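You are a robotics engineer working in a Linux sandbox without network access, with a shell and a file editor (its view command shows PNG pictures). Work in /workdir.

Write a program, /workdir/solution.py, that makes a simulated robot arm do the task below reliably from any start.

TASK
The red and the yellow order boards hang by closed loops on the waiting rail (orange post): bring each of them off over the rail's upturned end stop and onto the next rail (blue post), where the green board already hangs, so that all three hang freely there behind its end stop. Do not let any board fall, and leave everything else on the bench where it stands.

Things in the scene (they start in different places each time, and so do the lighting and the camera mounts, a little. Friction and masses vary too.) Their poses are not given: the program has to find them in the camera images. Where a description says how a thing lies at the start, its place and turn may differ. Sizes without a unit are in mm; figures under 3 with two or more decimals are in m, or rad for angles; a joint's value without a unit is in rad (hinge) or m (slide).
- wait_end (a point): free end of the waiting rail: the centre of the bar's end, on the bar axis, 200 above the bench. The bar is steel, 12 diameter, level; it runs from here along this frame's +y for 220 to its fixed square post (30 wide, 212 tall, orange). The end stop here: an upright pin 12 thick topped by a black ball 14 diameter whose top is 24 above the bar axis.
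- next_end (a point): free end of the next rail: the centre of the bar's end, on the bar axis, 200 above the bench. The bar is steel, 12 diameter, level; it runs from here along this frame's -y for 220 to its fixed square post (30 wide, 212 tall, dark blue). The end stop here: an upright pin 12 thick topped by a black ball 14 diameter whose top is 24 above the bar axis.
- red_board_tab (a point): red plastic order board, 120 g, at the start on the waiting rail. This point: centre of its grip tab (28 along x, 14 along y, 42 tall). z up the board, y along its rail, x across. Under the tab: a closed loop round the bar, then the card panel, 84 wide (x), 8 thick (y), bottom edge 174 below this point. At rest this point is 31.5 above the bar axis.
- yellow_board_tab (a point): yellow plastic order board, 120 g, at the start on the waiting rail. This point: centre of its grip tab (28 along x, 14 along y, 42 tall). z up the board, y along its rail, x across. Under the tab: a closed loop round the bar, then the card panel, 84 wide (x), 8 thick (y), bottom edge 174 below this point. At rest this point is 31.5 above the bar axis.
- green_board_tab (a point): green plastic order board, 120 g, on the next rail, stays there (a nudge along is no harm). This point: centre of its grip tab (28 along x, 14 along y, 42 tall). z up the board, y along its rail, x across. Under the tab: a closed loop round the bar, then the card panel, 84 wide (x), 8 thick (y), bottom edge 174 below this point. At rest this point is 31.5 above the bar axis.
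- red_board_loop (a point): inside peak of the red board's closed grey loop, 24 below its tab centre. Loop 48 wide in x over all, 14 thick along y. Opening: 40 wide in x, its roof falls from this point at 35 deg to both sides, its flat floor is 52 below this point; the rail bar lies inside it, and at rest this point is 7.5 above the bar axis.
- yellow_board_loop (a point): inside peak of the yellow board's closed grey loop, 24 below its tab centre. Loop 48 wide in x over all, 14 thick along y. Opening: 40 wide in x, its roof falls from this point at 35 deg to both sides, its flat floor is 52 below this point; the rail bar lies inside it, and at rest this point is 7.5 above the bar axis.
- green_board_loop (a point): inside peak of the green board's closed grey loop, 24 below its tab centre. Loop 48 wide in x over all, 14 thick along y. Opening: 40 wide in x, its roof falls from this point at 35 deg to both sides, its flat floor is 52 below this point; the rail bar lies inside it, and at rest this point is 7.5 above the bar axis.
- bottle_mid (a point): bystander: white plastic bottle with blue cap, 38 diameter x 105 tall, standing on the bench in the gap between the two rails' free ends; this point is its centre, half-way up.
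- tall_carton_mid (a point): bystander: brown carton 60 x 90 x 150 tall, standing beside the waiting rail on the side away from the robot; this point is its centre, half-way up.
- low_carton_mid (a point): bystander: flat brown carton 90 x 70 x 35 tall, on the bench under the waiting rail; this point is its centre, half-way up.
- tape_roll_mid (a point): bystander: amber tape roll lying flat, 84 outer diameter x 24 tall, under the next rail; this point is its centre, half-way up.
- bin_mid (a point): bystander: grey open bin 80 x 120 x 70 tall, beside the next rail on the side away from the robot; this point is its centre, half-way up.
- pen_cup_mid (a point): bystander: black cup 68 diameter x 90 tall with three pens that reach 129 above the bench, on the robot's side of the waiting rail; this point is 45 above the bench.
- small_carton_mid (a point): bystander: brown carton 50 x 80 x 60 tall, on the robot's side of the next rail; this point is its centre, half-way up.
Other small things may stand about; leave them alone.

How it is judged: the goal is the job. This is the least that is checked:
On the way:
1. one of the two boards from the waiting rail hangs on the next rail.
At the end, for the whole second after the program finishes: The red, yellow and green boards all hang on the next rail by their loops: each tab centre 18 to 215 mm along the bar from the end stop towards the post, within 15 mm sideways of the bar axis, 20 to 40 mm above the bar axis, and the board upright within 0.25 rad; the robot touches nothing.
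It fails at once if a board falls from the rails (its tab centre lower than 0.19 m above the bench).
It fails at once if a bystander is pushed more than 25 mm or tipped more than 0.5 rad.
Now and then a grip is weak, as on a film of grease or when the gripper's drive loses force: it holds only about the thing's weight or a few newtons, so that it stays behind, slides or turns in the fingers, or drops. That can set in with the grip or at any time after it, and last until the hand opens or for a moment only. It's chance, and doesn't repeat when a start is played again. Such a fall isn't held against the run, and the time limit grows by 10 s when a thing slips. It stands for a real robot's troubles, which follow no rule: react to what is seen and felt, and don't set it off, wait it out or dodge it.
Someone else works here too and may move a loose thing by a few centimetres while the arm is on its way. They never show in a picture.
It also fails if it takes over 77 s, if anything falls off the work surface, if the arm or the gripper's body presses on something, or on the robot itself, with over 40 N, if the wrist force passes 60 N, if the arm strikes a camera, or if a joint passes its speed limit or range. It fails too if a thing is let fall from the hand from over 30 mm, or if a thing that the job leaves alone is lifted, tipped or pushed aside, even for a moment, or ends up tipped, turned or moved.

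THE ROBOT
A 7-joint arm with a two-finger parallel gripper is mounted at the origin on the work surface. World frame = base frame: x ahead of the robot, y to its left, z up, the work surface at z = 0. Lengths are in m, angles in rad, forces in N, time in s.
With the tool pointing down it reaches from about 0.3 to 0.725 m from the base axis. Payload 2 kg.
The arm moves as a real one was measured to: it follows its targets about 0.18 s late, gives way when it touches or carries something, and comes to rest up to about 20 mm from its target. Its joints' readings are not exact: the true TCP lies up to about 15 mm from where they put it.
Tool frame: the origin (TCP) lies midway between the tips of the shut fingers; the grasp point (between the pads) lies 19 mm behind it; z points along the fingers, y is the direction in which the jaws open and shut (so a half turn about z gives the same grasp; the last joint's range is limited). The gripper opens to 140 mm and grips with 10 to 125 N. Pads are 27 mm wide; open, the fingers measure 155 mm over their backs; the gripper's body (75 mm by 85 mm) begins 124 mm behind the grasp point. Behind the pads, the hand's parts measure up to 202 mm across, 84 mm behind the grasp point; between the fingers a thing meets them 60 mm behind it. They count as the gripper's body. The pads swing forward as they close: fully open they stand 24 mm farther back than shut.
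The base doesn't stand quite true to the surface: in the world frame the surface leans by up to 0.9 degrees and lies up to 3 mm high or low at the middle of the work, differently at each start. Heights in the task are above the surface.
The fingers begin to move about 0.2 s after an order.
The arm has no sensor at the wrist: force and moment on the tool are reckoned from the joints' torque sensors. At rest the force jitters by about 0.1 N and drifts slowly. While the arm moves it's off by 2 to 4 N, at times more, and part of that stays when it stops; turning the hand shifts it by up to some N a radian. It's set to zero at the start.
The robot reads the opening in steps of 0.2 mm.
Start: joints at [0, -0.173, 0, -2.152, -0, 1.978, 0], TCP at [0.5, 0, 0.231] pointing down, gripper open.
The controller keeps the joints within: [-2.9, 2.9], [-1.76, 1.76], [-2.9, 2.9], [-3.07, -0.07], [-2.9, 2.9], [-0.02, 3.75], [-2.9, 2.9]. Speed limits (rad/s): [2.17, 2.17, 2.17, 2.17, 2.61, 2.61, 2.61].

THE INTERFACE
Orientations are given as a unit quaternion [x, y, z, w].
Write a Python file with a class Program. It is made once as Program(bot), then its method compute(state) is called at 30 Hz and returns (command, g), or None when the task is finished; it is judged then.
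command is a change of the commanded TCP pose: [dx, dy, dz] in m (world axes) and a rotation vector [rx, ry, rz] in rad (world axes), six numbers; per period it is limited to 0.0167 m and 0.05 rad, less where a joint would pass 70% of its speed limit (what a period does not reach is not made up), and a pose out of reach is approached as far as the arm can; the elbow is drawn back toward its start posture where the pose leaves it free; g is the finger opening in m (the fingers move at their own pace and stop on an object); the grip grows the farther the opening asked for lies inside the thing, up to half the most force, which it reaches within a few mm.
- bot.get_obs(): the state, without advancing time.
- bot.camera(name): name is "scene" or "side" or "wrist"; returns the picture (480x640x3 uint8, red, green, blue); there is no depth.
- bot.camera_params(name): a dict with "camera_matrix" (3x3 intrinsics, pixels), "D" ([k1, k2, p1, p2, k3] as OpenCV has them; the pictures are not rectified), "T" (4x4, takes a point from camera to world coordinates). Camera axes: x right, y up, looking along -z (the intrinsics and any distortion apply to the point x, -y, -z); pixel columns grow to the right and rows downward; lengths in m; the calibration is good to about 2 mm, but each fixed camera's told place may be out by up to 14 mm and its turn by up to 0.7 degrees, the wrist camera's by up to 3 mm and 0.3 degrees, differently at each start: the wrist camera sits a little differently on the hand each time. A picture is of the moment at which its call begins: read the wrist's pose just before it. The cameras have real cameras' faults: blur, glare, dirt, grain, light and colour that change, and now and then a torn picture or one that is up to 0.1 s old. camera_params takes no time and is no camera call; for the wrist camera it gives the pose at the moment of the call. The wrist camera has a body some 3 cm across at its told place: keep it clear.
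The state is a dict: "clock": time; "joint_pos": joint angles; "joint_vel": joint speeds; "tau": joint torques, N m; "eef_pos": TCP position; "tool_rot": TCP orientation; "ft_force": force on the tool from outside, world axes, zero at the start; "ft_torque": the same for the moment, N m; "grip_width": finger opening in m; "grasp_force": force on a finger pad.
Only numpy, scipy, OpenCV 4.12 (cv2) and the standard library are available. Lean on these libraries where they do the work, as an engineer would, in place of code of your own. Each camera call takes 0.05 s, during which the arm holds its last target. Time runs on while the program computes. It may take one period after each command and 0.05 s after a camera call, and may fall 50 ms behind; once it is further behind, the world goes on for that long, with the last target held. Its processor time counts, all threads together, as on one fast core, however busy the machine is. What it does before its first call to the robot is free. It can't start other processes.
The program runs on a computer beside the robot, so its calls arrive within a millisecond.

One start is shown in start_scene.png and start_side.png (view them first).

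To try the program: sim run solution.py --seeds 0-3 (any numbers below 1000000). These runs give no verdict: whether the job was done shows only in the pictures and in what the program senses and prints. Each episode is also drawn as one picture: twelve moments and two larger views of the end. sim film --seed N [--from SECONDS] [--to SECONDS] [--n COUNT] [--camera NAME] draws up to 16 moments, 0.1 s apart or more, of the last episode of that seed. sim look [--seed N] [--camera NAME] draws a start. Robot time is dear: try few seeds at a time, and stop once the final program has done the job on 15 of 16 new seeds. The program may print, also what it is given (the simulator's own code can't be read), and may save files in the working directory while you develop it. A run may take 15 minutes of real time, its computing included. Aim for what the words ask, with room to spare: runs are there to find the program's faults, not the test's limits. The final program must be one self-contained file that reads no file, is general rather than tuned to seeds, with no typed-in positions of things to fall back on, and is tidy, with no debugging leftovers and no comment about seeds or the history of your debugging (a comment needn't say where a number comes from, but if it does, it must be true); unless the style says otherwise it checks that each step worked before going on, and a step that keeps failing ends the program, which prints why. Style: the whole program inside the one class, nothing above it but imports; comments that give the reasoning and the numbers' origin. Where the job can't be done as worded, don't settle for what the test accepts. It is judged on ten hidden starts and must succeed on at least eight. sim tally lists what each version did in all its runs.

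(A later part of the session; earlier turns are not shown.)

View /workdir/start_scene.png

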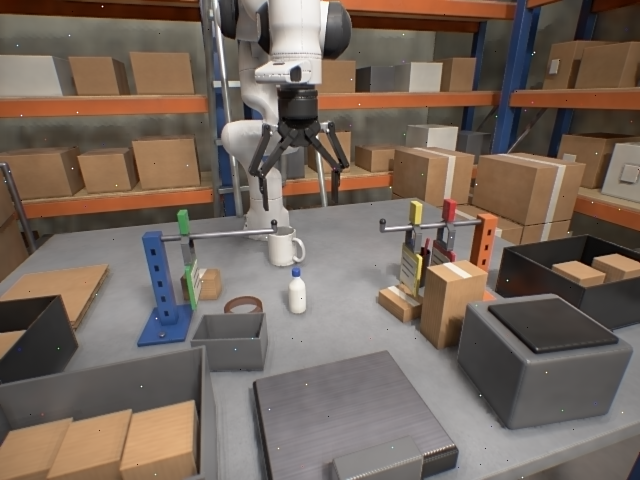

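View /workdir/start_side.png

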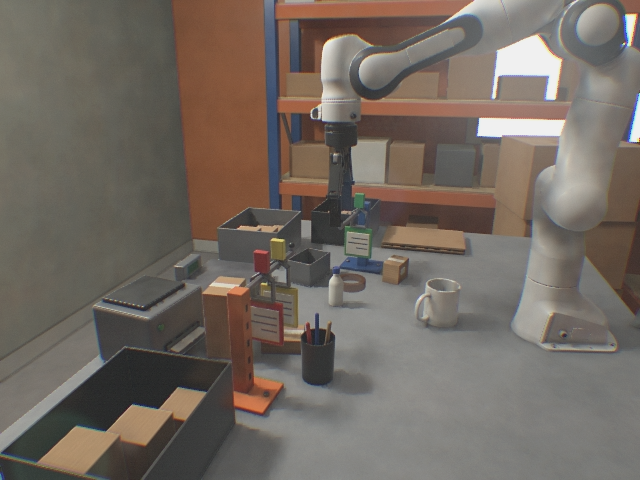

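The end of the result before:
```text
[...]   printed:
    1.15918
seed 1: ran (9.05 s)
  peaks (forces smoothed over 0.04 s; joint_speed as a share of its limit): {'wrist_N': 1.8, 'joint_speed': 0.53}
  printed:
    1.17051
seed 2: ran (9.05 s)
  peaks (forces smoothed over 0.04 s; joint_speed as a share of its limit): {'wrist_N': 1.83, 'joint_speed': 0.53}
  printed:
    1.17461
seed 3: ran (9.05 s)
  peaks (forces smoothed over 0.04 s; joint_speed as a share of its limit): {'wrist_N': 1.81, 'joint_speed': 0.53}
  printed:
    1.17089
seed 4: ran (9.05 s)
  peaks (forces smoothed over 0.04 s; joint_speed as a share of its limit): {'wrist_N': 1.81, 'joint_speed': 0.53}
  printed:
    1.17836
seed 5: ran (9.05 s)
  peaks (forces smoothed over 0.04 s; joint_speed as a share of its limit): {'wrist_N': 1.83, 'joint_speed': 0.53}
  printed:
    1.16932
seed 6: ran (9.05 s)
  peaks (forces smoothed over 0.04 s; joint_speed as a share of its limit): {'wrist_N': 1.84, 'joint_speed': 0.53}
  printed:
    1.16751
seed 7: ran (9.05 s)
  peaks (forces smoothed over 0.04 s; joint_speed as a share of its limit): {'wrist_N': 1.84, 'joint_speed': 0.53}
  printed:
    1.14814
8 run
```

```bash
cd /workdir && cat > dev/v2.py <<'E'
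import pickle,numpy as np,cv2,glob,os
from scipy.spatial.transform import Rotation as R
np.set_printoptions(precision=4,suppress=True,linewidth=200)
rows=[]
for f in sorted(glob.glob('dev/d1/*.pkl'),key=os.path.getmtime):
    log,shots=pickle.load(open(f,'rb'))
    w=[s for s in shots if s[0]=='wrist']
    n,o,c,im=w[-1]
    Rt=R.from_quat(o['tool_rot']).as_matrix(); H=np.eye(4);H[:3,:3]=Rt;H[:3,3]=o['eef_pos']
    X=np.linalg.inv(H)@c['T']; print(f,X[:3,3],R.from_matrix(X[:3,:3]).as_rotvec(),c['camera_matrix'][0],c['D'])
    rows.append(np.hstack([w[1][3],w[3][3]])[...,::-1])
cv2.imwrite('dev/a.png',np.vstack(rows[:4]));cv2.imwrite('dev/b.png',np.vstack(rows[4:]))
for l in log[::3]: print('%.2f'%l['clock'],l['ref'],l['e']*1000,l['ft_force'])
E
python3 dev/v2.py
```

View /workdir/dev/a.png

View /workdir/dev/b.png

```text
dev/d1/1.17051.pkl [-0.0752 -0.0092 -0.2231] [ 2.0997 -2.102  -0.2404] [422.9333   0.     319.1   ] [0.0232 0.     0.     0.     0.    ]
dev/d1/1.17461.pkl [-0.0752 -0.0092 -0.2231] [ 2.0997 -2.102  -0.2405] [422.9333   0.     319.1   ] [0.0232 0.     0.     0.     0.    ]
dev/d1/1.17089.pkl [-0.0752 -0.0093 -0.2231] [ 2.0997 -2.102  -0.2404] [422.9333   0.     319.1   ] [0.0232 0.     0.     0.     0.    ]
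dev/d1/1.15918.pkl [-0.0752 -0.0093 -0.2231] [ 2.0997 -2.102  -0.2404] [422.9333   0.     319.1   ] [0.0232 0.     0.     0.     0.    ]
dev/d1/1.17836.pkl [-0.0752 -0.0093 -0.2231] [ 2.0997 -2.102  -0.2404] [422.9333   0.     319.1   ] [0.0232 0.     0.     0.     0.    ]
dev/d1/1.16932.pkl [-0.0752 -0.0093 -0.2231] [ 2.0997 -2.102  -0.2405] [422.9333   0.     319.1   ] [0.0232 0.     0.     0.     0.    ]
dev/d1/1.16751.pkl [-0.0752 -0.0093 -0.2231] [ 2.0997 -2.102  -0.2404] [422.9333   0.     319.1   ] [0.0232 0.     0.     0.     0.    ]
dev/d1/1.14814.pkl [-0.0752 -0.0093 -0.2231] [ 2.0997 -2.102  -0.2404] [422.9333   0.     319.1   ] [0.0232 0.     0.     0.     0.    ]
0.00 [0.4987 0.     0.2307] [ 0.      0.      0.     -0.0012 -2.704  -0.0017] [0. 0. 0.]
0.25 [0.4988 0.     0.2412] [-0.0017  0.0017 -0.0016  0.0012 -2.6987 -0.0002] [-0.0867  0.243   0.0933]
0.35 [0.4991 0.     0.2602] [-0.0244  0.0015  1.8895  0.0026 -2.5768 -0.0011] [-0.1981  0.3988 -0.1583]
0.45 [0.4994 0.     0.2824] [-1.2868 -0.0035 10.965  -0.0022  0.1096 -0.0078] [ 0.2609 -0.06   -2.4433]
0.55 [0.4997 0.     0.303 ] [-1.8319 -0.001  18.631  -0.0027 -1.0672 -0.003 ] [-0.1064  0.2003 -2.6994]
0.65 [0.5    0.     0.3169] [-1.9339 -0.0016 19.2212  0.0005 -1.3171 -0.0036] [ 0.1816  0.4036 -0.0514]
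0.75 [ 0.5002 -0.0004  0.3202] [-1.7388 -0.0031 12.5774  0.0012  2.5744 -0.0103] [ 0.6784 -0.8495  0.4586]
0.85 [ 0.5025 -0.0062  0.3236] [-1.3646 -0.0003  1.5228  0.0008  9.5259  0.0017] [-1.0529  1.4121 -0.0173]
0.95 [ 0.5073 -0.0177  0.3304] [-0.9271 -0.9244 -9.8808 -0.0316 15.0323  0.1607] [-0.9917  0.5529  1.1933]
1.05 [ 0.5139 -0.0337  0.3398] [  1.6716  -5.5865 -12.5162  -0.8527  16.3579   4.3737] [ 0.969   1.944  -1.2606]
1.15 [ 0.5218 -0.0529  0.3511] [  5.5487 -10.4689  -9.8309  -2.7585  14.697   10.163 ] [-1.1289  3.6901 -0.8952]
1.25 [ 0.5305 -0.0741  0.3636] [  8.0931 -12.4981  -5.5521  -5.0551  11.9511  11.6051] [-1.8451  2.5369 -0.8409]
1.35 [ 0.5395 -0.0959  0.3764] [  8.8613 -11.1873  -1.5597  -6.7936   9.0378  11.2111] [-2.187   0.7177 -0.0393]
1.45 [ 0.5482 -0.1171  0.3889] [ 8.3414 -7.5352  1.2398 -6.6578  6.1233 10.1414] [-1.2163  0.7023 -0.2834]
1.55 [ 0.5561 -0.1363  0.4002] [ 7.1898 -2.9134  2.5876 -3.8315  2.8683  8.8499] [-0.7191  0.7118  0.5446]
1.65 [ 0.5627 -0.1523  0.4096] [ 5.8311  1.5844  2.6503  1.561  -1.1488  7.5091] [-1.4672 -0.5803  0.3123]
1.75 [ 0.5675 -0.1638  0.4164] [ 4.382   5.3758  1.8174  8.543  -6.0849  6.2979] [ 0.1032 -1.5384  0.6593]
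1.85 [ 0.5698 -0.1696  0.4198] [  2.4893   7.8229   0.6013  14.0619 -10.988    5.2613] [-1.6373  0.2879  0.4528]
1.95 [ 0.57 -0.17  0.42] [ -0.549    8.3703  -0.4267  13.9841 -13.7775   4.1102] [ 0.4154  0.0196 -0.1726]
2.05 [ 0.57 -0.17  0.42] [ -4.8111   9.1075  -1.1169  12.2627 -14.0767   2.9632] [-0.1673  0.789   0.9911]
2.15 [ 0.57 -0.17  0.42] [ -8.9912   9.7116  -1.5045  11.3533 -12.84     1.6724] [-1.4244  0.8439 -0.9092]
2.25 [ 0.57 -0.17  0.42] [-10.6005   8.1222  -1.3723   9.9931 -11.6523  -1.1158] [-2.0478  0.0937 -0.9949]
2.35 [ 0.57 -0.17  0.42] [-11.1388   6.3586  -1.5737   8.875  -10.9058  -4.0695] [-0.7157 -0.2288 -1.092 ]
2.50 [ 0.5702 -0.1708  0.4184] [-11.1071   4.3932  -2.9808   8.0726  -8.6351  -7.3244] [0.3125 0.5296 0.0712]
2.60 [ 0.5709 -0.1745  0.411 ] [-9.3598  3.3787 -3.9707  6.6411 -8.4069 -8.2067] [-0.5094  0.4641 -0.4061]
2.70 [ 0.5721 -0.1806  0.3989] [ -5.9187   1.8084  -5.4764   3.9436 -10.6648  -7.298 ] [1.6402 0.9559 2.1555]
2.80 [ 0.5736 -0.1881  0.3837] [-3.8744  0.0099 -8.5951  2.4511 -8.062  -3.0749] [-0.2135  1.8801  3.1189]
2.90 [ 0.5753 -0.1964  0.3672] [ -3.0636  -0.937  -10.4774   1.7553  -3.9356   1.5872] [0.5901 1.1444 2.2954]
3.00 [ 0.5769 -0.2045  0.351 ] [-2.5676 -0.8558 -9.7106  1.044  -1.7593  3.6047] [-0.4947  0.1606  1.7973]
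3.10 [ 0.5783 -0.2117  0.3367] [-1.8397 -0.1525 -6.3516 -0.0411 -2.3557  4.0122] [-0.6693  0.886   0.1049]
3.20 [ 0.5794 -0.217   0.3259] [-0.667   0.6182 -1.4774 -1.5703 -4.7663  3.6143] [0.2009 0.5756 2.2331]
3.30 [ 0.58   -0.2198  0.3204] [ 1.2759  1.0295  3.4016 -3.1767 -7.526   2.9479] [0.4688 0.4392 1.7716]
3.40 [ 0.58 -0.22  0.32] [ 3.3117  1.1958  7.1208 -4.4456 -9.628   2.3735] [-0.4699 -0.7279  0.4827]
3.50 [ 0.58 -0.22  0.32] [  4.5033   1.5241   9.8094  -5.1301 -10.7592   2.0482] [ 0.2476 -1.4724  0.7413]
3.60 [ 0.58 -0.22  0.32] [ 4.4071  1.3205 10.4862 -5.325  -9.4926  1.2436] [-1.8331 -0.4403  1.0833]
3.70 [ 0.58 -0.22  0.32] [ 3.6863 -0.2777  7.7022 -4.775  -4.8665 -1.5654] [-1.3717 -1.6298 -1.591 ]
3.80 [ 0.58 -0.22  0.32] [ 2.9025 -2.0215  3.9639 -3.8219  1.2514 -4.6288] [ 0.2077 -2.283  -2.9018]
3.95 [ 0.58   -0.2183  0.3204] [ 2.2696 -3.4291 -0.0074 -2.9361  7.7955 -7.1046] [-0.5251 -0.0479  0.0621]
4.05 [ 0.5797 -0.2099  0.3226] [ 2.2052 -3.5541 -0.7503 -2.991   9.1035 -7.3172] [-0.3503  0.3733 -1.0436]
4.15 [ 0.5794 -0.1951  0.3264] [ 1.7122 -1.9789 -0.0739 -3.5313  9.3308 -9.2765] [-1.1571 -1.4579 -0.8171]
4.25 [ 0.5788 -0.175   0.3315] [ -0.3815   2.5684   1.6105  -4.637   11.0293 -17.6803] [-1.2626 -2.7118 -0.5866]
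4.35 [ 0.5782 -0.1504  0.3378] [ -4.3217   7.5473   2.8087  -6.4379  15.7071 -23.2061] [-0.4879 -2.4405  0.0565]
4.45 [ 0.5775 -0.1222  0.3451] [ -7.7448   9.6361   2.8527  -9.973   17.5563 -21.7691] [ 1.498  -1.6056 -0.6767]
4.55 [ 0.5767 -0.0913  0.353 ] [ -9.8689   7.4084   1.6818 -14.7488  16.4456 -17.9361] [ 0.538  -2.533   0.5465]
4.65 [ 0.5759 -0.0586  0.3614] [-10.2184   2.0785  -0.0498 -19.4772  14.0737 -13.9746] [ 1.2522  0.0296 -1.2633]
4.75 [ 0.575 -0.025  0.37 ] [ -8.489   -3.7197  -1.7381 -21.9704  10.8025 -10.7844] [ 0.0514 -0.7693 -0.1156]
4.85 [0.5741 0.0086 0.3786] [ -5.0458  -7.3791  -2.7876 -19.5319   7.0541  -8.3322] [ 0.4534 -0.213  -0.7268]
4.95 [0.5733 0.0413 0.387 ] [ -0.4193  -8.6945  -2.1236 -14.5971   3.632   -6.2889] [-0.1472 -0.4926  1.1718]
5.05 [0.5725 0.0722 0.3949] [ 4.7891 -7.9875  0.3432 -8.7036  0.2336 -4.5682] [-0.7082 -1.6072  0.1968]
5.15 [0.5718 0.1004 0.4022] [ 9.0505 -5.9954  2.4399 -2.8287 -2.3217 -3.146 ] [ 0.5128 -0.7722 -0.4422]
5.25 [0.5712 0.125  0.4085] [12.834  -3.2897  2.5256  2.5131 -1.9475 -1.9153] [-0.8214 -1.3108  0.3626]
5.35 [0.5706 0.1451 0.4136] [14.8594 -0.9515  0.6462  6.4152  0.1641 -1.1831] [-1.2755 -0.8659  0.7515]
5.45 [0.5703 0.1599 0.4174] [14.4363  0.4388 -1.4459  8.4374  2.1481 -0.864 ] [-0.0237  0.401  -0.4221]
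5.55 [0.57   0.1683 0.4196] [11.8702  0.7708 -2.5407  8.7813  2.4718 -0.743 ] [-2.5982 -0.1578  0.5899]
5.65 [0.57 0.17 0.42] [ 7.8087  0.1008 -2.3458  7.7582  0.916  -0.592 ] [ 0.3898 -1.5118  0.8687]
5.75 [0.57 0.17 0.42] [ 3.0387 -1.6622 -1.2482  5.5791 -1.6513 -0.5766] [-0.8392  0.7816  2.2129]
5.85 [0.57 0.17 0.42] [-1.5331 -4.184  -0.0152  2.4195 -4.2675 -0.4669] [-1.3233  1.2002 -0.6071]
5.95 [0.57 0.17 0.42] [-5.2467 -3.5022  1.1229  0.7392 -5.5838  2.4886] [-1.7373 -0.4723  0.2274]
6.05 [0.57 0.17 0.42] [-7.3758 -1.126   1.4665  1.0487 -5.0796  7.4845] [-0.8722 -0.353   0.8539]
6.15 [0.57   0.1702 0.4196] [-8.1139  0.5573  1.0781  2.0623 -3.8523 10.7309] [-0.7274  0.7994  0.3588]
6.30 [0.5706 0.173  0.4141] [-8.2167  0.5279  0.9864  3.5682 -3.1269 10.9848] [-1.2173  1.0266  0.707 ]
6.40 [0.5717 0.1783 0.4033] [-7.8396  0.0526  0.0633  4.3871 -2.9868  9.4263] [-1.2163  0.7245  1.3885]
6.50 [0.5731 0.1855 0.389 ] [-5.8483  1.3686 -4.7627  6.2474 -5.7675  5.7515] [ 0.1229 -0.0538  3.238 ]
6.60 [0.5747 0.1936 0.3728] [-4.4912  2.834  -9.4305  8.0275 -6.4175 -1.169 ] [ 0.249  -1.4895  4.2754]
6.70 [0.5764 0.2019 0.3563] [ -4.7744   3.1041 -11.3577   8.8282  -3.4939  -7.0333] [-0.3959  0.2189  1.1508]
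6.80 [0.5779 0.2094 0.3411] [-5.0605  2.2625 -9.8885  9.4734 -1.425  -9.7028] [ 0.2405 -1.2916  1.8055]
6.90 [0.5791 0.2155 0.329 ] [ -4.5169   0.9665  -5.7627  10.2919  -1.5487 -10.3251] [0.0076 0.9268 0.9962]
7.00 [0.5798 0.2192 0.3216] [-3.0547 -0.1131 -0.405  11.239  -3.3192 -9.6396] [0.1321 0.9744 0.2345]
7.10 [0.58 0.22 0.32] [-0.9901 -0.7766  4.7625 11.4642 -5.8526 -8.0965] [ 0.2325 -0.592   1.6211]
7.20 [0.58 0.22 0.32] [ 1.0952 -0.9756  8.7747 10.9469 -8.1271 -6.0905] [-0.8472  1.2071  0.9796]
7.30 [0.58 0.22 0.32] [ 2.5938 -0.8067 10.955   9.5308 -8.7772 -3.6855] [0.8437 0.8046 1.0014]
7.40 [0.58 0.22 0.32] [ 3.2981  0.5482  8.5499  6.6909 -6.0714  0.3814] [-0.8573  1.5466  0.7282]
7.50 [0.58 0.22 0.32] [2.8852 1.835  3.8717 2.7365 0.3123 4.813 ] [-0.649   0.08   -0.0141]
```

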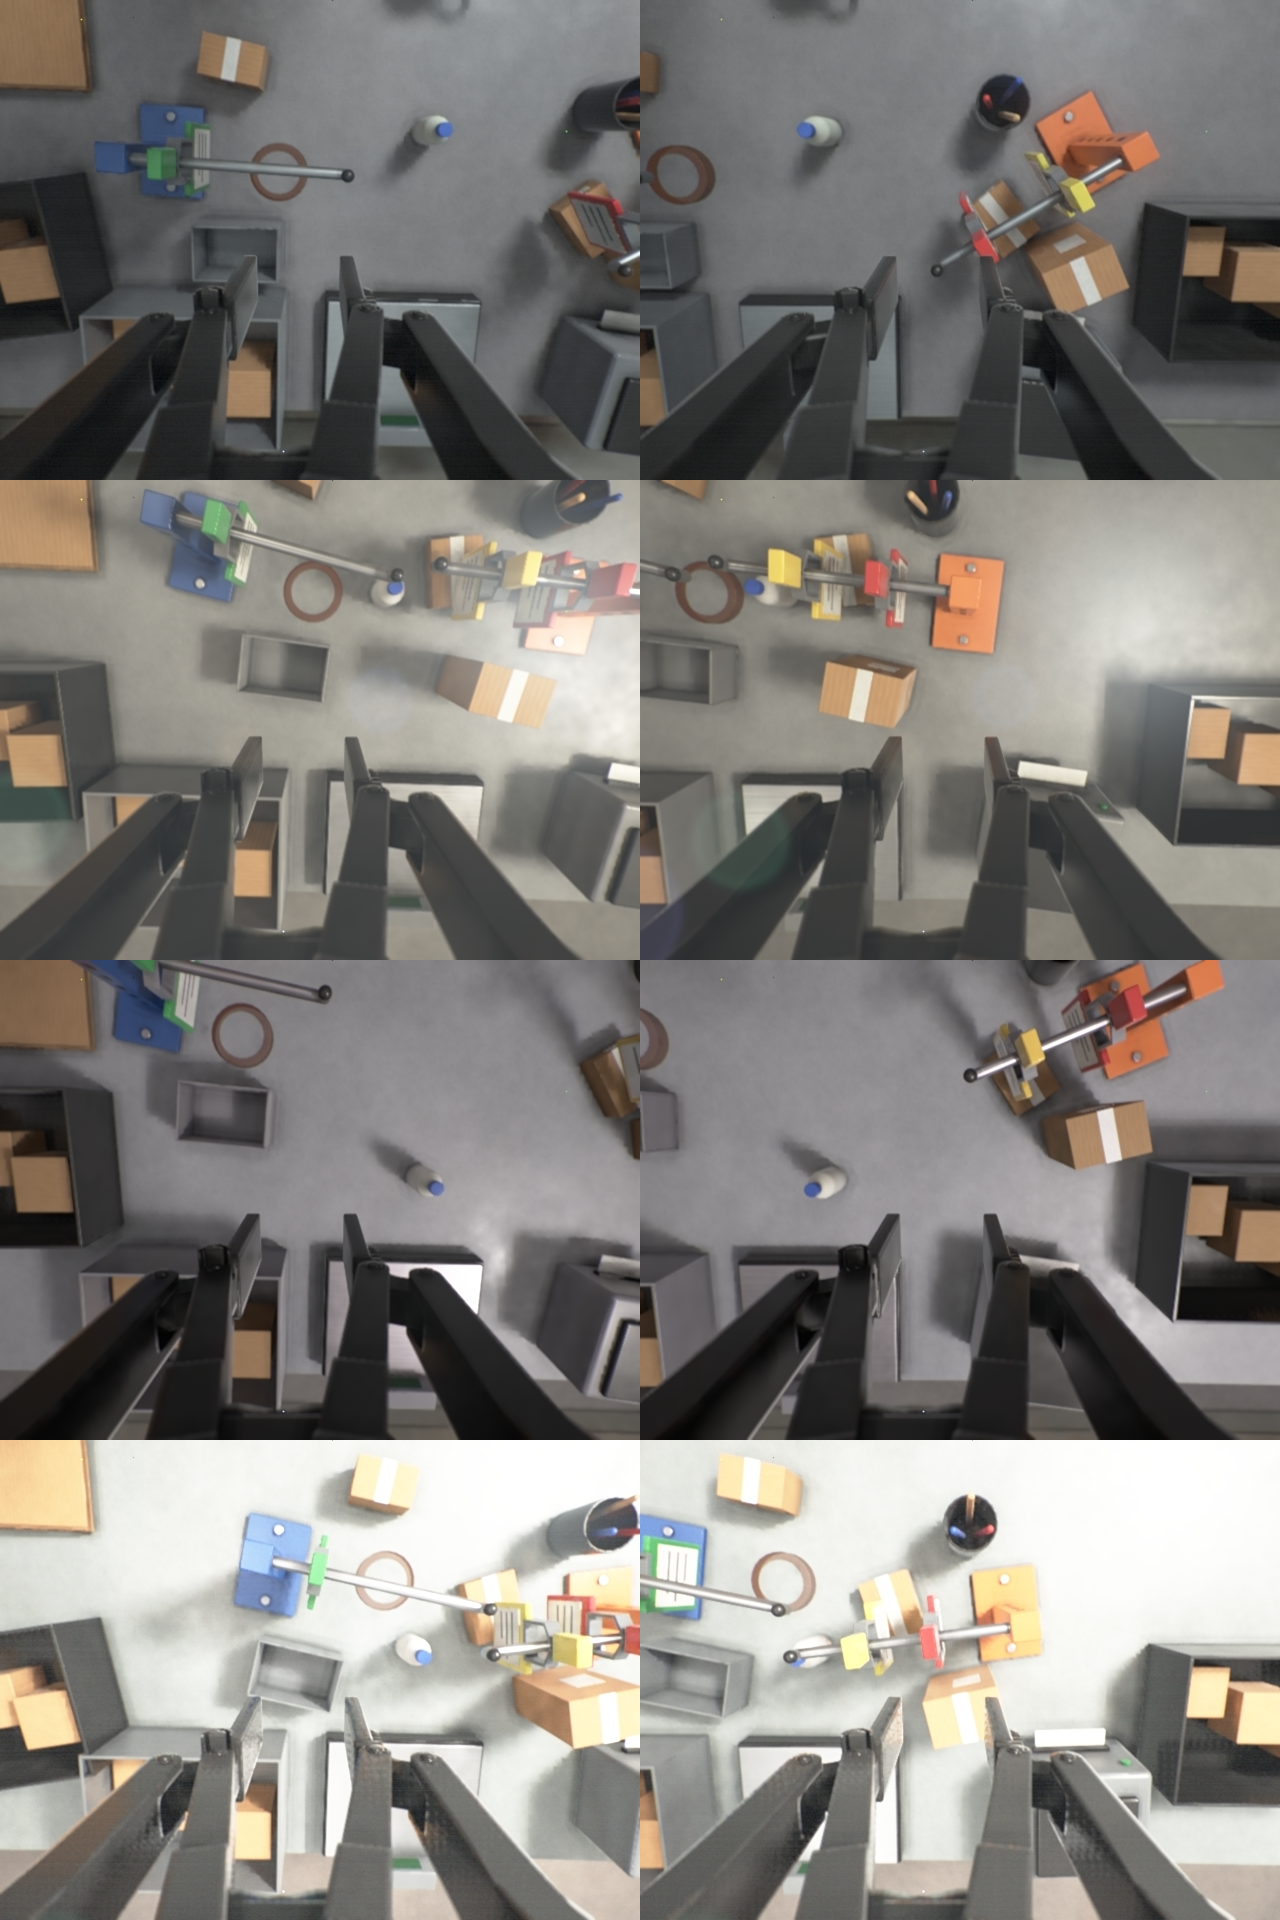

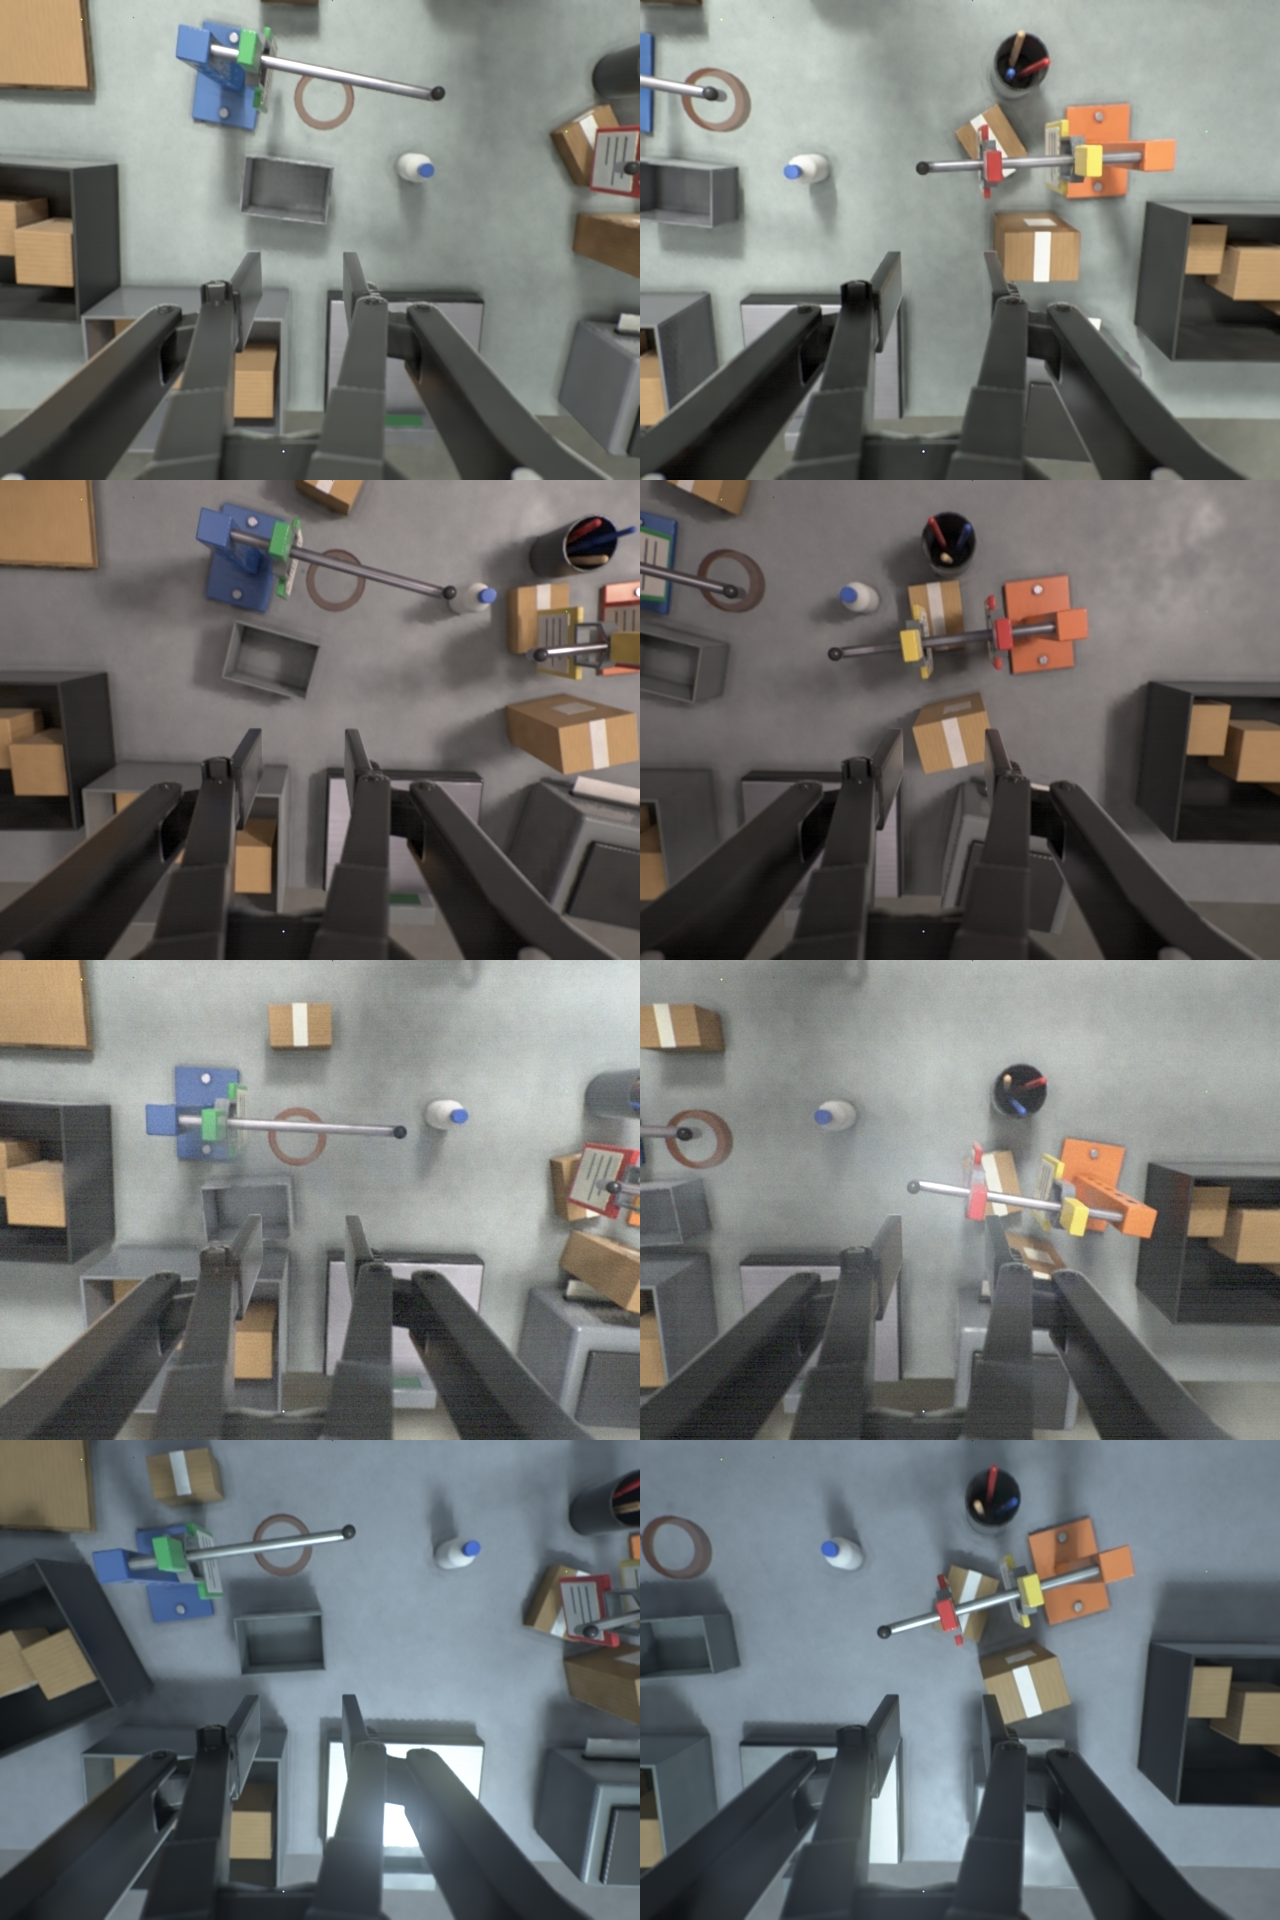

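```bash
cd /workdir && cat > dev/v3.py <<'E'
import pickle,numpy as np,cv2,glob,os
np.set_printoptions(precision=1,suppress=True,linewidth=200)
def ray(c,uv):
    n=cv2.undistortPoints(np.array([[uv]],float),c['camera_matrix'],c['D'])[0,0]
    d=c['T'][:3,:3]@np.array([n[0],-n[1],-1]); return c['T'][:3,3],d/np.linalg.norm(d)
def at(c,uv,z):
    o,d=ray(c,uv); return (o+d*(z-o[2])/d[2])*1000
px=[((348,175),(937,270),(445,130),(805,130),(110,157),(1140,150)),((398,574),(715,561),(394,587),(755,587),(157,507),(965,593)),((325,993),(970,1076),(437,1188),(812,1189),None,(1205,975)),((490,1609),(790,1657),(424,1657),(795,1657),(256,1556),(1026,1625)),
((438,93),(922,168),(426,171),(792,171),(192,42),(1160,155)),((449,592),(835,654),(488,595),(849,595),(212,525),(1073,624)),((400,1132),(913,1187),(459,1116),(821,1116),(160,1120),(1140,1220)),((348,1532),(884,1632),(472,1548),(829,1548),(110,1565),(1117,1562))]
for f,p in zip(sorted(glob.glob('dev/d1/*.pkl'),key=os.path.getmtime),px):
    log,shots=pickle.load(open(f,'rb')); w=[s for s in shots if s[0]=='wrist']
    m=lambda q:(q[0]%640,q[1]%480)
    a,b=w[1][2],w[3][2]
    N=at(a,m(p[0]),.217);W=at(b,m(p[1]),.217);B=(at(a,m(p[2]),.105)+at(b,m(p[3]),.105))/2
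    print(f,'N',N,'W',W,'B',at(a,m(p[2]),.105),at(b,m(p[3]),.105),'NW %.0f NB %.0f WB %.0f'%tuple(np.linalg.norm((u-v)[:2]) for u,v in((N,W),(N,B),(W,B))), at(a,m(p[4]),.212) if p[4] else '',at(b,m(p[5]),.212))
log,shots=pickle.load(open('dev/d1/1.17461.pkl','rb'))
z=lambda im,x,y,w,h,k:cv2.resize(im[y:y+h,x:x+w,::-1],None,fx=k,fy=k,interpolation=cv2.INTER_CUBIC)
log2,shots2=pickle.load(open('dev/d1/1.15918.pkl','rb'))
cv2.imwrite('dev/a.png',np.vstack([np.hstack([z(shots[-2][3],230,160,160,150,4),z(shots2[-2][3],360,180,160,150,4)]),np.hstack([z(shots[-1][3],200,190,160,150,4),z(shots2[-1][3],200,190,160,150,4)])]))
E
python3 dev/v3.py
```

View /workdir/dev/a.png

```text
dev/d1/1.17051.pkl N [ 542.8 -139.   217. ] W [640.  154.5 217. ] B [495.9 -13.9 105. ] [494.1 -10.6 105. ] NW 309 NB 136 WB 221 [ 527.3 -379.1  212. ] [518.6 358.5 212. ]
dev/d1/1.17461.pkl N [465.1 -92.6 217. ] W [451.  -51.1 217. ] B [468.9 -77.9 105. ] [466.8 -68.3 105. ] NW 44 NB 20 WB 28 [ 406.3 -322.   212. ] [481.2 185.  212. ]
dev/d1/1.17089.pkl N [ 411.2 -163.5  217. ] W [484.3 189.8 217. ] B [619.5 -15.2 105. ] [618.7 -13.1 105. ] NW 361 NB 256 WB 244  [397.6 406.6 212. ]
dev/d1/1.15918.pkl N [536.    2.2 217. ] W [582.    5.9 217. ] B [605.1 -32.9 105. ] [602.7 -33.5 105. ] NW 46 NB 77 WB 45 [ 486.  -230.9  212. ] [552.1 246.5 212. ]
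dev/d1/1.17836.pkl N [464.  -54.4 217. ] W [533.6 141.8 217. ] B [546.1 -34.  105. ] [543.9 -31.5 105. ] NW 208 NB 84 WB 175 [ 418.9 -289.9  212. ] [523.8 378.7 212. ]
dev/d1/1.16932.pkl N [481.5 -42.5 217. ] W [538.9  54.9 217. ] B [478.  37. 105.] [476.7  44.6 105. ] NW 113 NB 83 WB 63 [ 421.4 -271.   212. ] [512. 292. 212.]
dev/d1/1.16751.pkl N [539.5 -87.  217. ] W [593.6 130.8 217. ] B [527.3   5.9 105. ] [525.7   6.3 105. ] NW 224 NB 94 WB 142 [ 529.8 -329.1  212. ] [632.4 368.3 212. ]
dev/d1/1.14814.pkl N [ 463.4 -140.8  217. ] W [557.3 102.8 217. ] B [469.8  16.9 105. ] [468.4  20.9 105. ] NW 261 NB 160 WB 122 [ 496.1 -375.8  212. ] [491.4 333.8 212. ]
```

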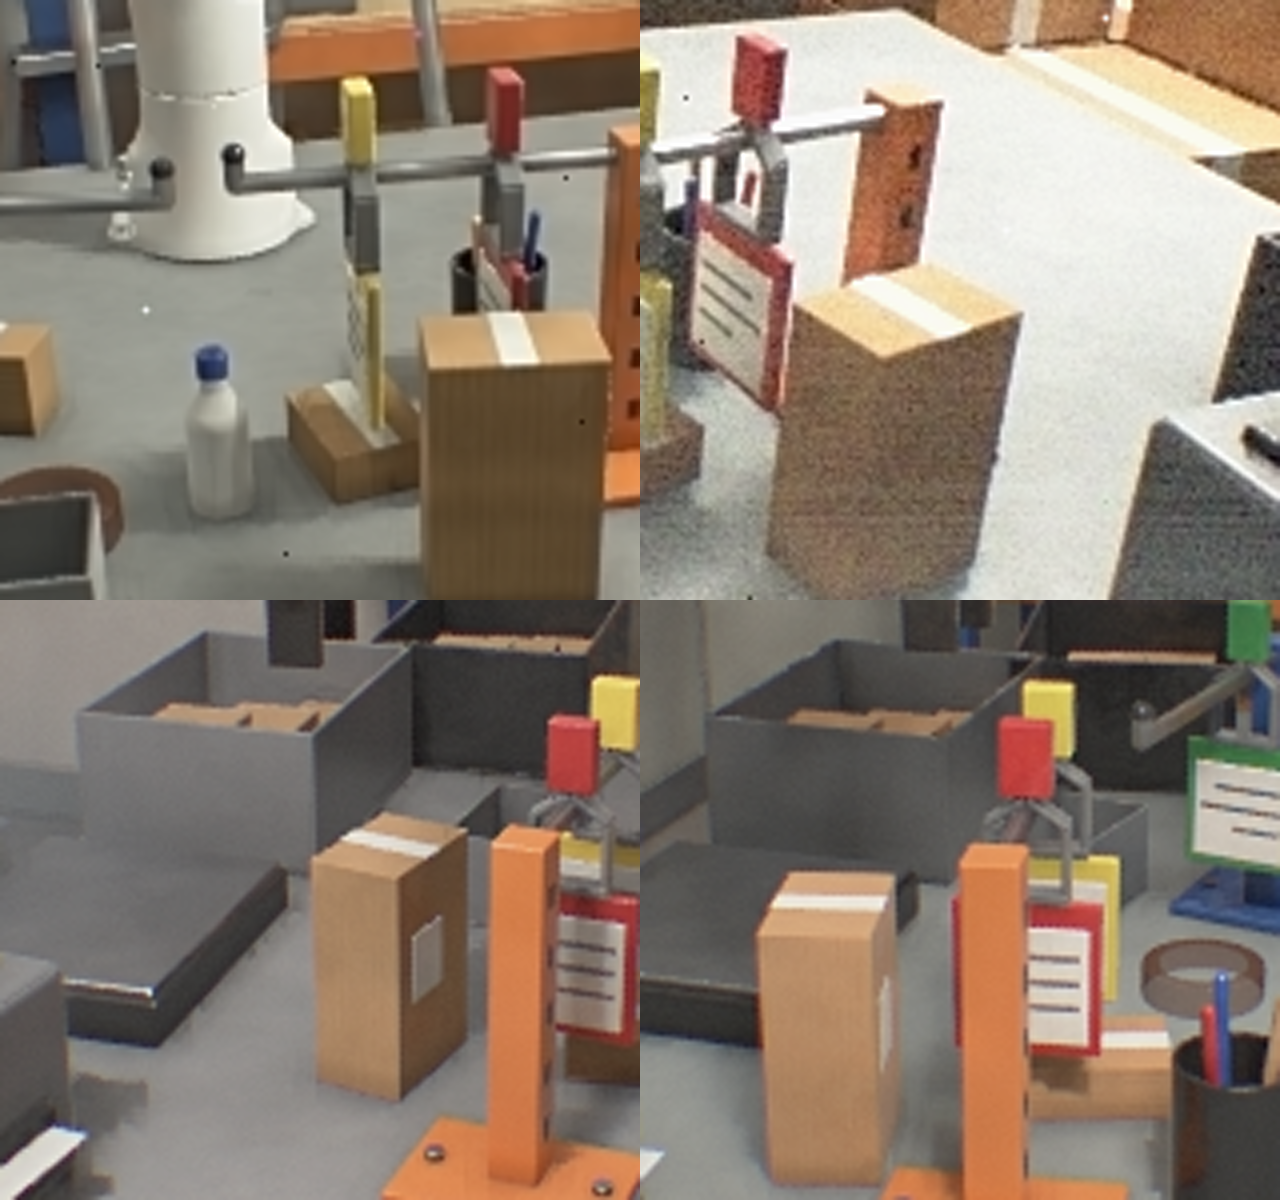

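```bash
cd /workdir && cat > dev/kin.py <<'E'
import numpy as np
from scipy.spatial.transform import Rotation as R
DH=[(0,.333,0),(0,0,-np.pi/2),(0,.316,np.pi/2),(.0825,0,np.pi/2),(-.0825,.384,-np.pi/2),(0,0,np.pi/2),(.088,0,np.pi/2)]
def frames(q):
    T=np.eye(4);F=[]
    for (a,d,al),t in zip(DH,q):
        ca,sa,c,s=np.cos(al),np.sin(al),np.cos(t),np.sin(t)
        T=T@np.array([[c,-s,0,a],[s*ca,c*ca,-sa,-d*sa],[s*sa,c*sa,ca,d*ca],[0,0,0,1]]);F.append(T)
    return np.array(F)
def pose(o):
    H=np.eye(4);H[:3,:3]=R.from_quat(o['tool_rot']).as_matrix();H[:3,3]=o['eef_pos'];return H
E
cat > dev/id1.py <<'E'
import pickle,glob,sys;sys.path.insert(0,'dev')
from kin import *
np.set_printoptions(precision=4,suppress=True,linewidth=200)
log,shots=pickle.load(open(glob.glob('dev/probe_*.pkl')[0],'rb'))
for l in log[::100]: print((np.linalg.inv(frames(l['joint_pos'])[-1])@pose(l))[:3].ravel())
fs=sorted(glob.glob('dev/d1/*.pkl'))
for f in fs:
    log,shots=pickle.load(open(f,'rb'));print(log[0]['joint_pos'],log[75]['joint_pos'],log[75]['e']*1000)
try:
    import matplotlib;print('mpl')
except Exception as e: print(e)
E
python3 dev/id1.py
```

```text
[ 1.      0.      0.     -0.     -0.      1.     -0.     -0.     -0.      0.      1.      0.3509]
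[ 1.      0.     -0.     -0.     -0.      1.     -0.     -0.      0.      0.      1.      0.3509]
[ 1.     -0.      0.      0.      0.      1.     -0.     -0.     -0.      0.      1.      0.3509]
[ 1.      0.      0.      0.     -0.      1.     -0.     -0.     -0.      0.      1.      0.3509]
[ 1.      0.      0.      0.     -0.      1.     -0.     -0.     -0.      0.      1.      0.3509]
[ 0.     -0.1739  0.     -2.1551  0.      1.9785 -0.    ] [-0.1984  0.2428 -0.1131 -1.1364  0.0205  1.3688 -0.3116] [ -5.9187   1.8084  -5.4764   3.9436 -10.6648  -7.298 ]
[-0.     -0.1739  0.     -2.1551 -0.      1.9785  0.    ] [-0.1984  0.2428 -0.1131 -1.1364  0.0205  1.3688 -0.3116] [ -5.9203   1.806   -5.4777   3.9403 -10.6608  -7.2941]
[-0.     -0.1739  0.     -2.1551 -0.      1.9785 -0.    ] [-0.1984  0.2428 -0.1131 -1.1364  0.0205  1.3688 -0.3116] [ -5.9205   1.8054  -5.474    3.938  -10.666   -7.2966]
[ 0.     -0.1739  0.     -2.1551  0.      1.9785 -0.    ] [-0.1984  0.2428 -0.1131 -1.1365  0.0205  1.3688 -0.3116] [ -5.919    1.8065  -5.4727   3.9401 -10.6712  -7.3062]
[ 0.     -0.1739  0.     -2.1551  0.      1.9785 -0.    ] [-0.1984  0.2428 -0.1131 -1.1365  0.0205  1.3688 -0.3116] [ -5.9177   1.8117  -5.4762   3.9445 -10.6642  -7.285 ]
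[ 0.     -0.1739 -0.     -2.1551  0.      1.9785  0.    ] [-0.1984  0.2428 -0.1131 -1.1364  0.0205  1.3688 -0.3116] [ -5.9195   1.8042  -5.4761   3.9359 -10.6669  -7.3007]
[ 0.     -0.1739  0.     -2.1551 -0.      1.9785  0.    ] [-0.1984  0.2428 -0.1131 -1.1364  0.0205  1.3688 -0.3116] [ -5.9196   1.8072  -5.4765   3.9427 -10.6645  -7.2994]
[ 0.     -0.1739  0.     -2.1551  0.      1.9785 -0.    ] [-0.1984  0.2428 -0.1131 -1.1364  0.0205  1.3688 -0.3116] [ -5.9177   1.808   -5.477    3.9389 -10.6637  -7.2883]
No module named 'matplotlib'
```

```bash
cd /workdir && cat > dev/probe3.py <<'E'
import numpy as np, pickle
class Program:
    def __init__(s,bot):
        s.bot=bot; s.gen=s.run(); s.log=[]
    def compute(s,st):
        try:
            d=next(s.gen); s.log.append(dict(st,d=d)); return d,0.045
        except StopIteration:
            pickle.dump(s.log,open('/workdir/dev/id.pkl','wb')); return None
    def mv(s,d,T,w):
        n=int(T*30); u=np.arange(n+1)/n; u=u*u*(3-2*u)
        for k in np.diff(u): yield np.array(d,float)*k
        for i in range(w): yield np.zeros(6)
    def run(s):
        yield from s.mv([0,0,.13,0,0,0],1,15)
        rng=np.random.default_rng(0); x=np.zeros(6)
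        for T,a in [(1.5,1),(1.5,.3),(0.8,1),(0.3,.2),(2,1),(0.6,.3),(1,1),(0.2,.1),(1,1),(.5,.5),(2,.3),(.8,1),(.1,.05),(1,1)]:
            y=rng.uniform(-1,1,6)*[.08,.15,.04,.4,.15,.5]; d=(y-x)*a; x=x+d
            yield from s.mv(d,T,14)
E
sim run dev/probe3.py --seeds 1 | grep -v drawn
cat > dev/id2.py <<'E'
import pickle,glob,sys,cv2;sys.path.insert(0,'dev')
from kin import *
np.set_printoptions(precision=4,suppress=True,linewidth=200)
def fkj(q):
    F=frames(q);p=F[-1][:3,3]+.3509*F[-1][:3,2];z=F[:,:3,2]
    return p,F[-1][:3,:3],np.vstack([np.cross(z,p-F[:,:3,3]).T,z.T])
q0=np.array([0,-0.173,0,-2.152,0,1.978,0])
def qcmd(ds,k):
    q=q0.copy();p,Rm,_=fkj(q);out=[]
    for d in ds:
        p=p+d[:3];Rm=R.from_rotvec(d[3:]).as_matrix()@Rm
        for it in range(3):
            pp,RR,J=fkj(q);Ji=np.linalg.pinv(J)
            q=q+Ji@np.r_[p-pp,R.from_matrix(Rm@RR.T).as_rotvec()]+(it==0)*k*(np.eye(7)-Ji@J)@(q0-q)
        out.append(q)
    return np.array(out)
def plot(series,name,h=160,scale=None):
    rows=[]
    for j in range(series[0].shape[1]):
        im=np.full((h,1500,3),255,np.uint8);m=scale or max(np.abs(s[:,j]).max() for s in series)
        cv2.line(im,(0,h//2),(1500,h//2),(200,200,200));cv2.putText(im,'%d +-%.4f'%(j,m),(0,15),0,.5,0)
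        for s,c in zip(series,[(0,0,255),(255,0,0),(0,160,0)]):
            cv2.polylines(im,[np.c_[np.linspace(0,1500,len(s)),h/2-s[:,j]/m*h/2].astype(np.int32)],0,c,1,16)
        im[-1]=0;rows.append(im)
    cv2.imwrite(name,np.vstack(rows))
if __name__=='__main__':
    log=pickle.load(open('dev/id.pkl','rb'));ds=np.array([l['d'] for l in log]);q=np.array([l['joint_pos'] for l in log])
    best=None
    for k in (0,.01,.02,.05,.1,.2,.5,1):
        qc=qcmd(ds,k);e=qc[:-5]-q[5:];print(k,e.std(0))
        if best is None or e.std(0).sum()<best[0]:best=(e.std(0).sum(),k,qc)
    qc=best[2];plot([qc[:-5]-q[5:],np.diff(q,axis=0)[4:]*1],'dev/a.png')
E
python3 dev/id2.py
```

View /workdir/dev/a.png

```text
seed 1: ran (22.63 s)
  peaks (forces smoothed over 0.04 s; joint_speed as a share of its limit): {'wrist_N': 4.3, 'joint_speed': 0.46}
1 run
0 [0.0621 0.0257 0.05   0.0359 0.0274 0.0247 0.0334]
0.01 [0.0512 0.0257 0.0408 0.036  0.0255 0.0248 0.0318]
0.02 [0.0529 0.0256 0.0425 0.036  0.0256 0.0248 0.0321]
0.05 [0.0571 0.0256 0.046  0.036  0.0261 0.0248 0.0326]
0.1 [0.0597 0.0256 0.0481 0.036  0.0264 0.0248 0.0329]
0.2 [0.0611 0.0256 0.0493 0.036  0.0265 0.0248 0.033 ]
0.5 [0.0619 0.0256 0.05   0.036  0.0266 0.0248 0.0331]
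1 [0.0622 0.0256 0.0502 0.036  0.0266 0.0248 0.0331]
```

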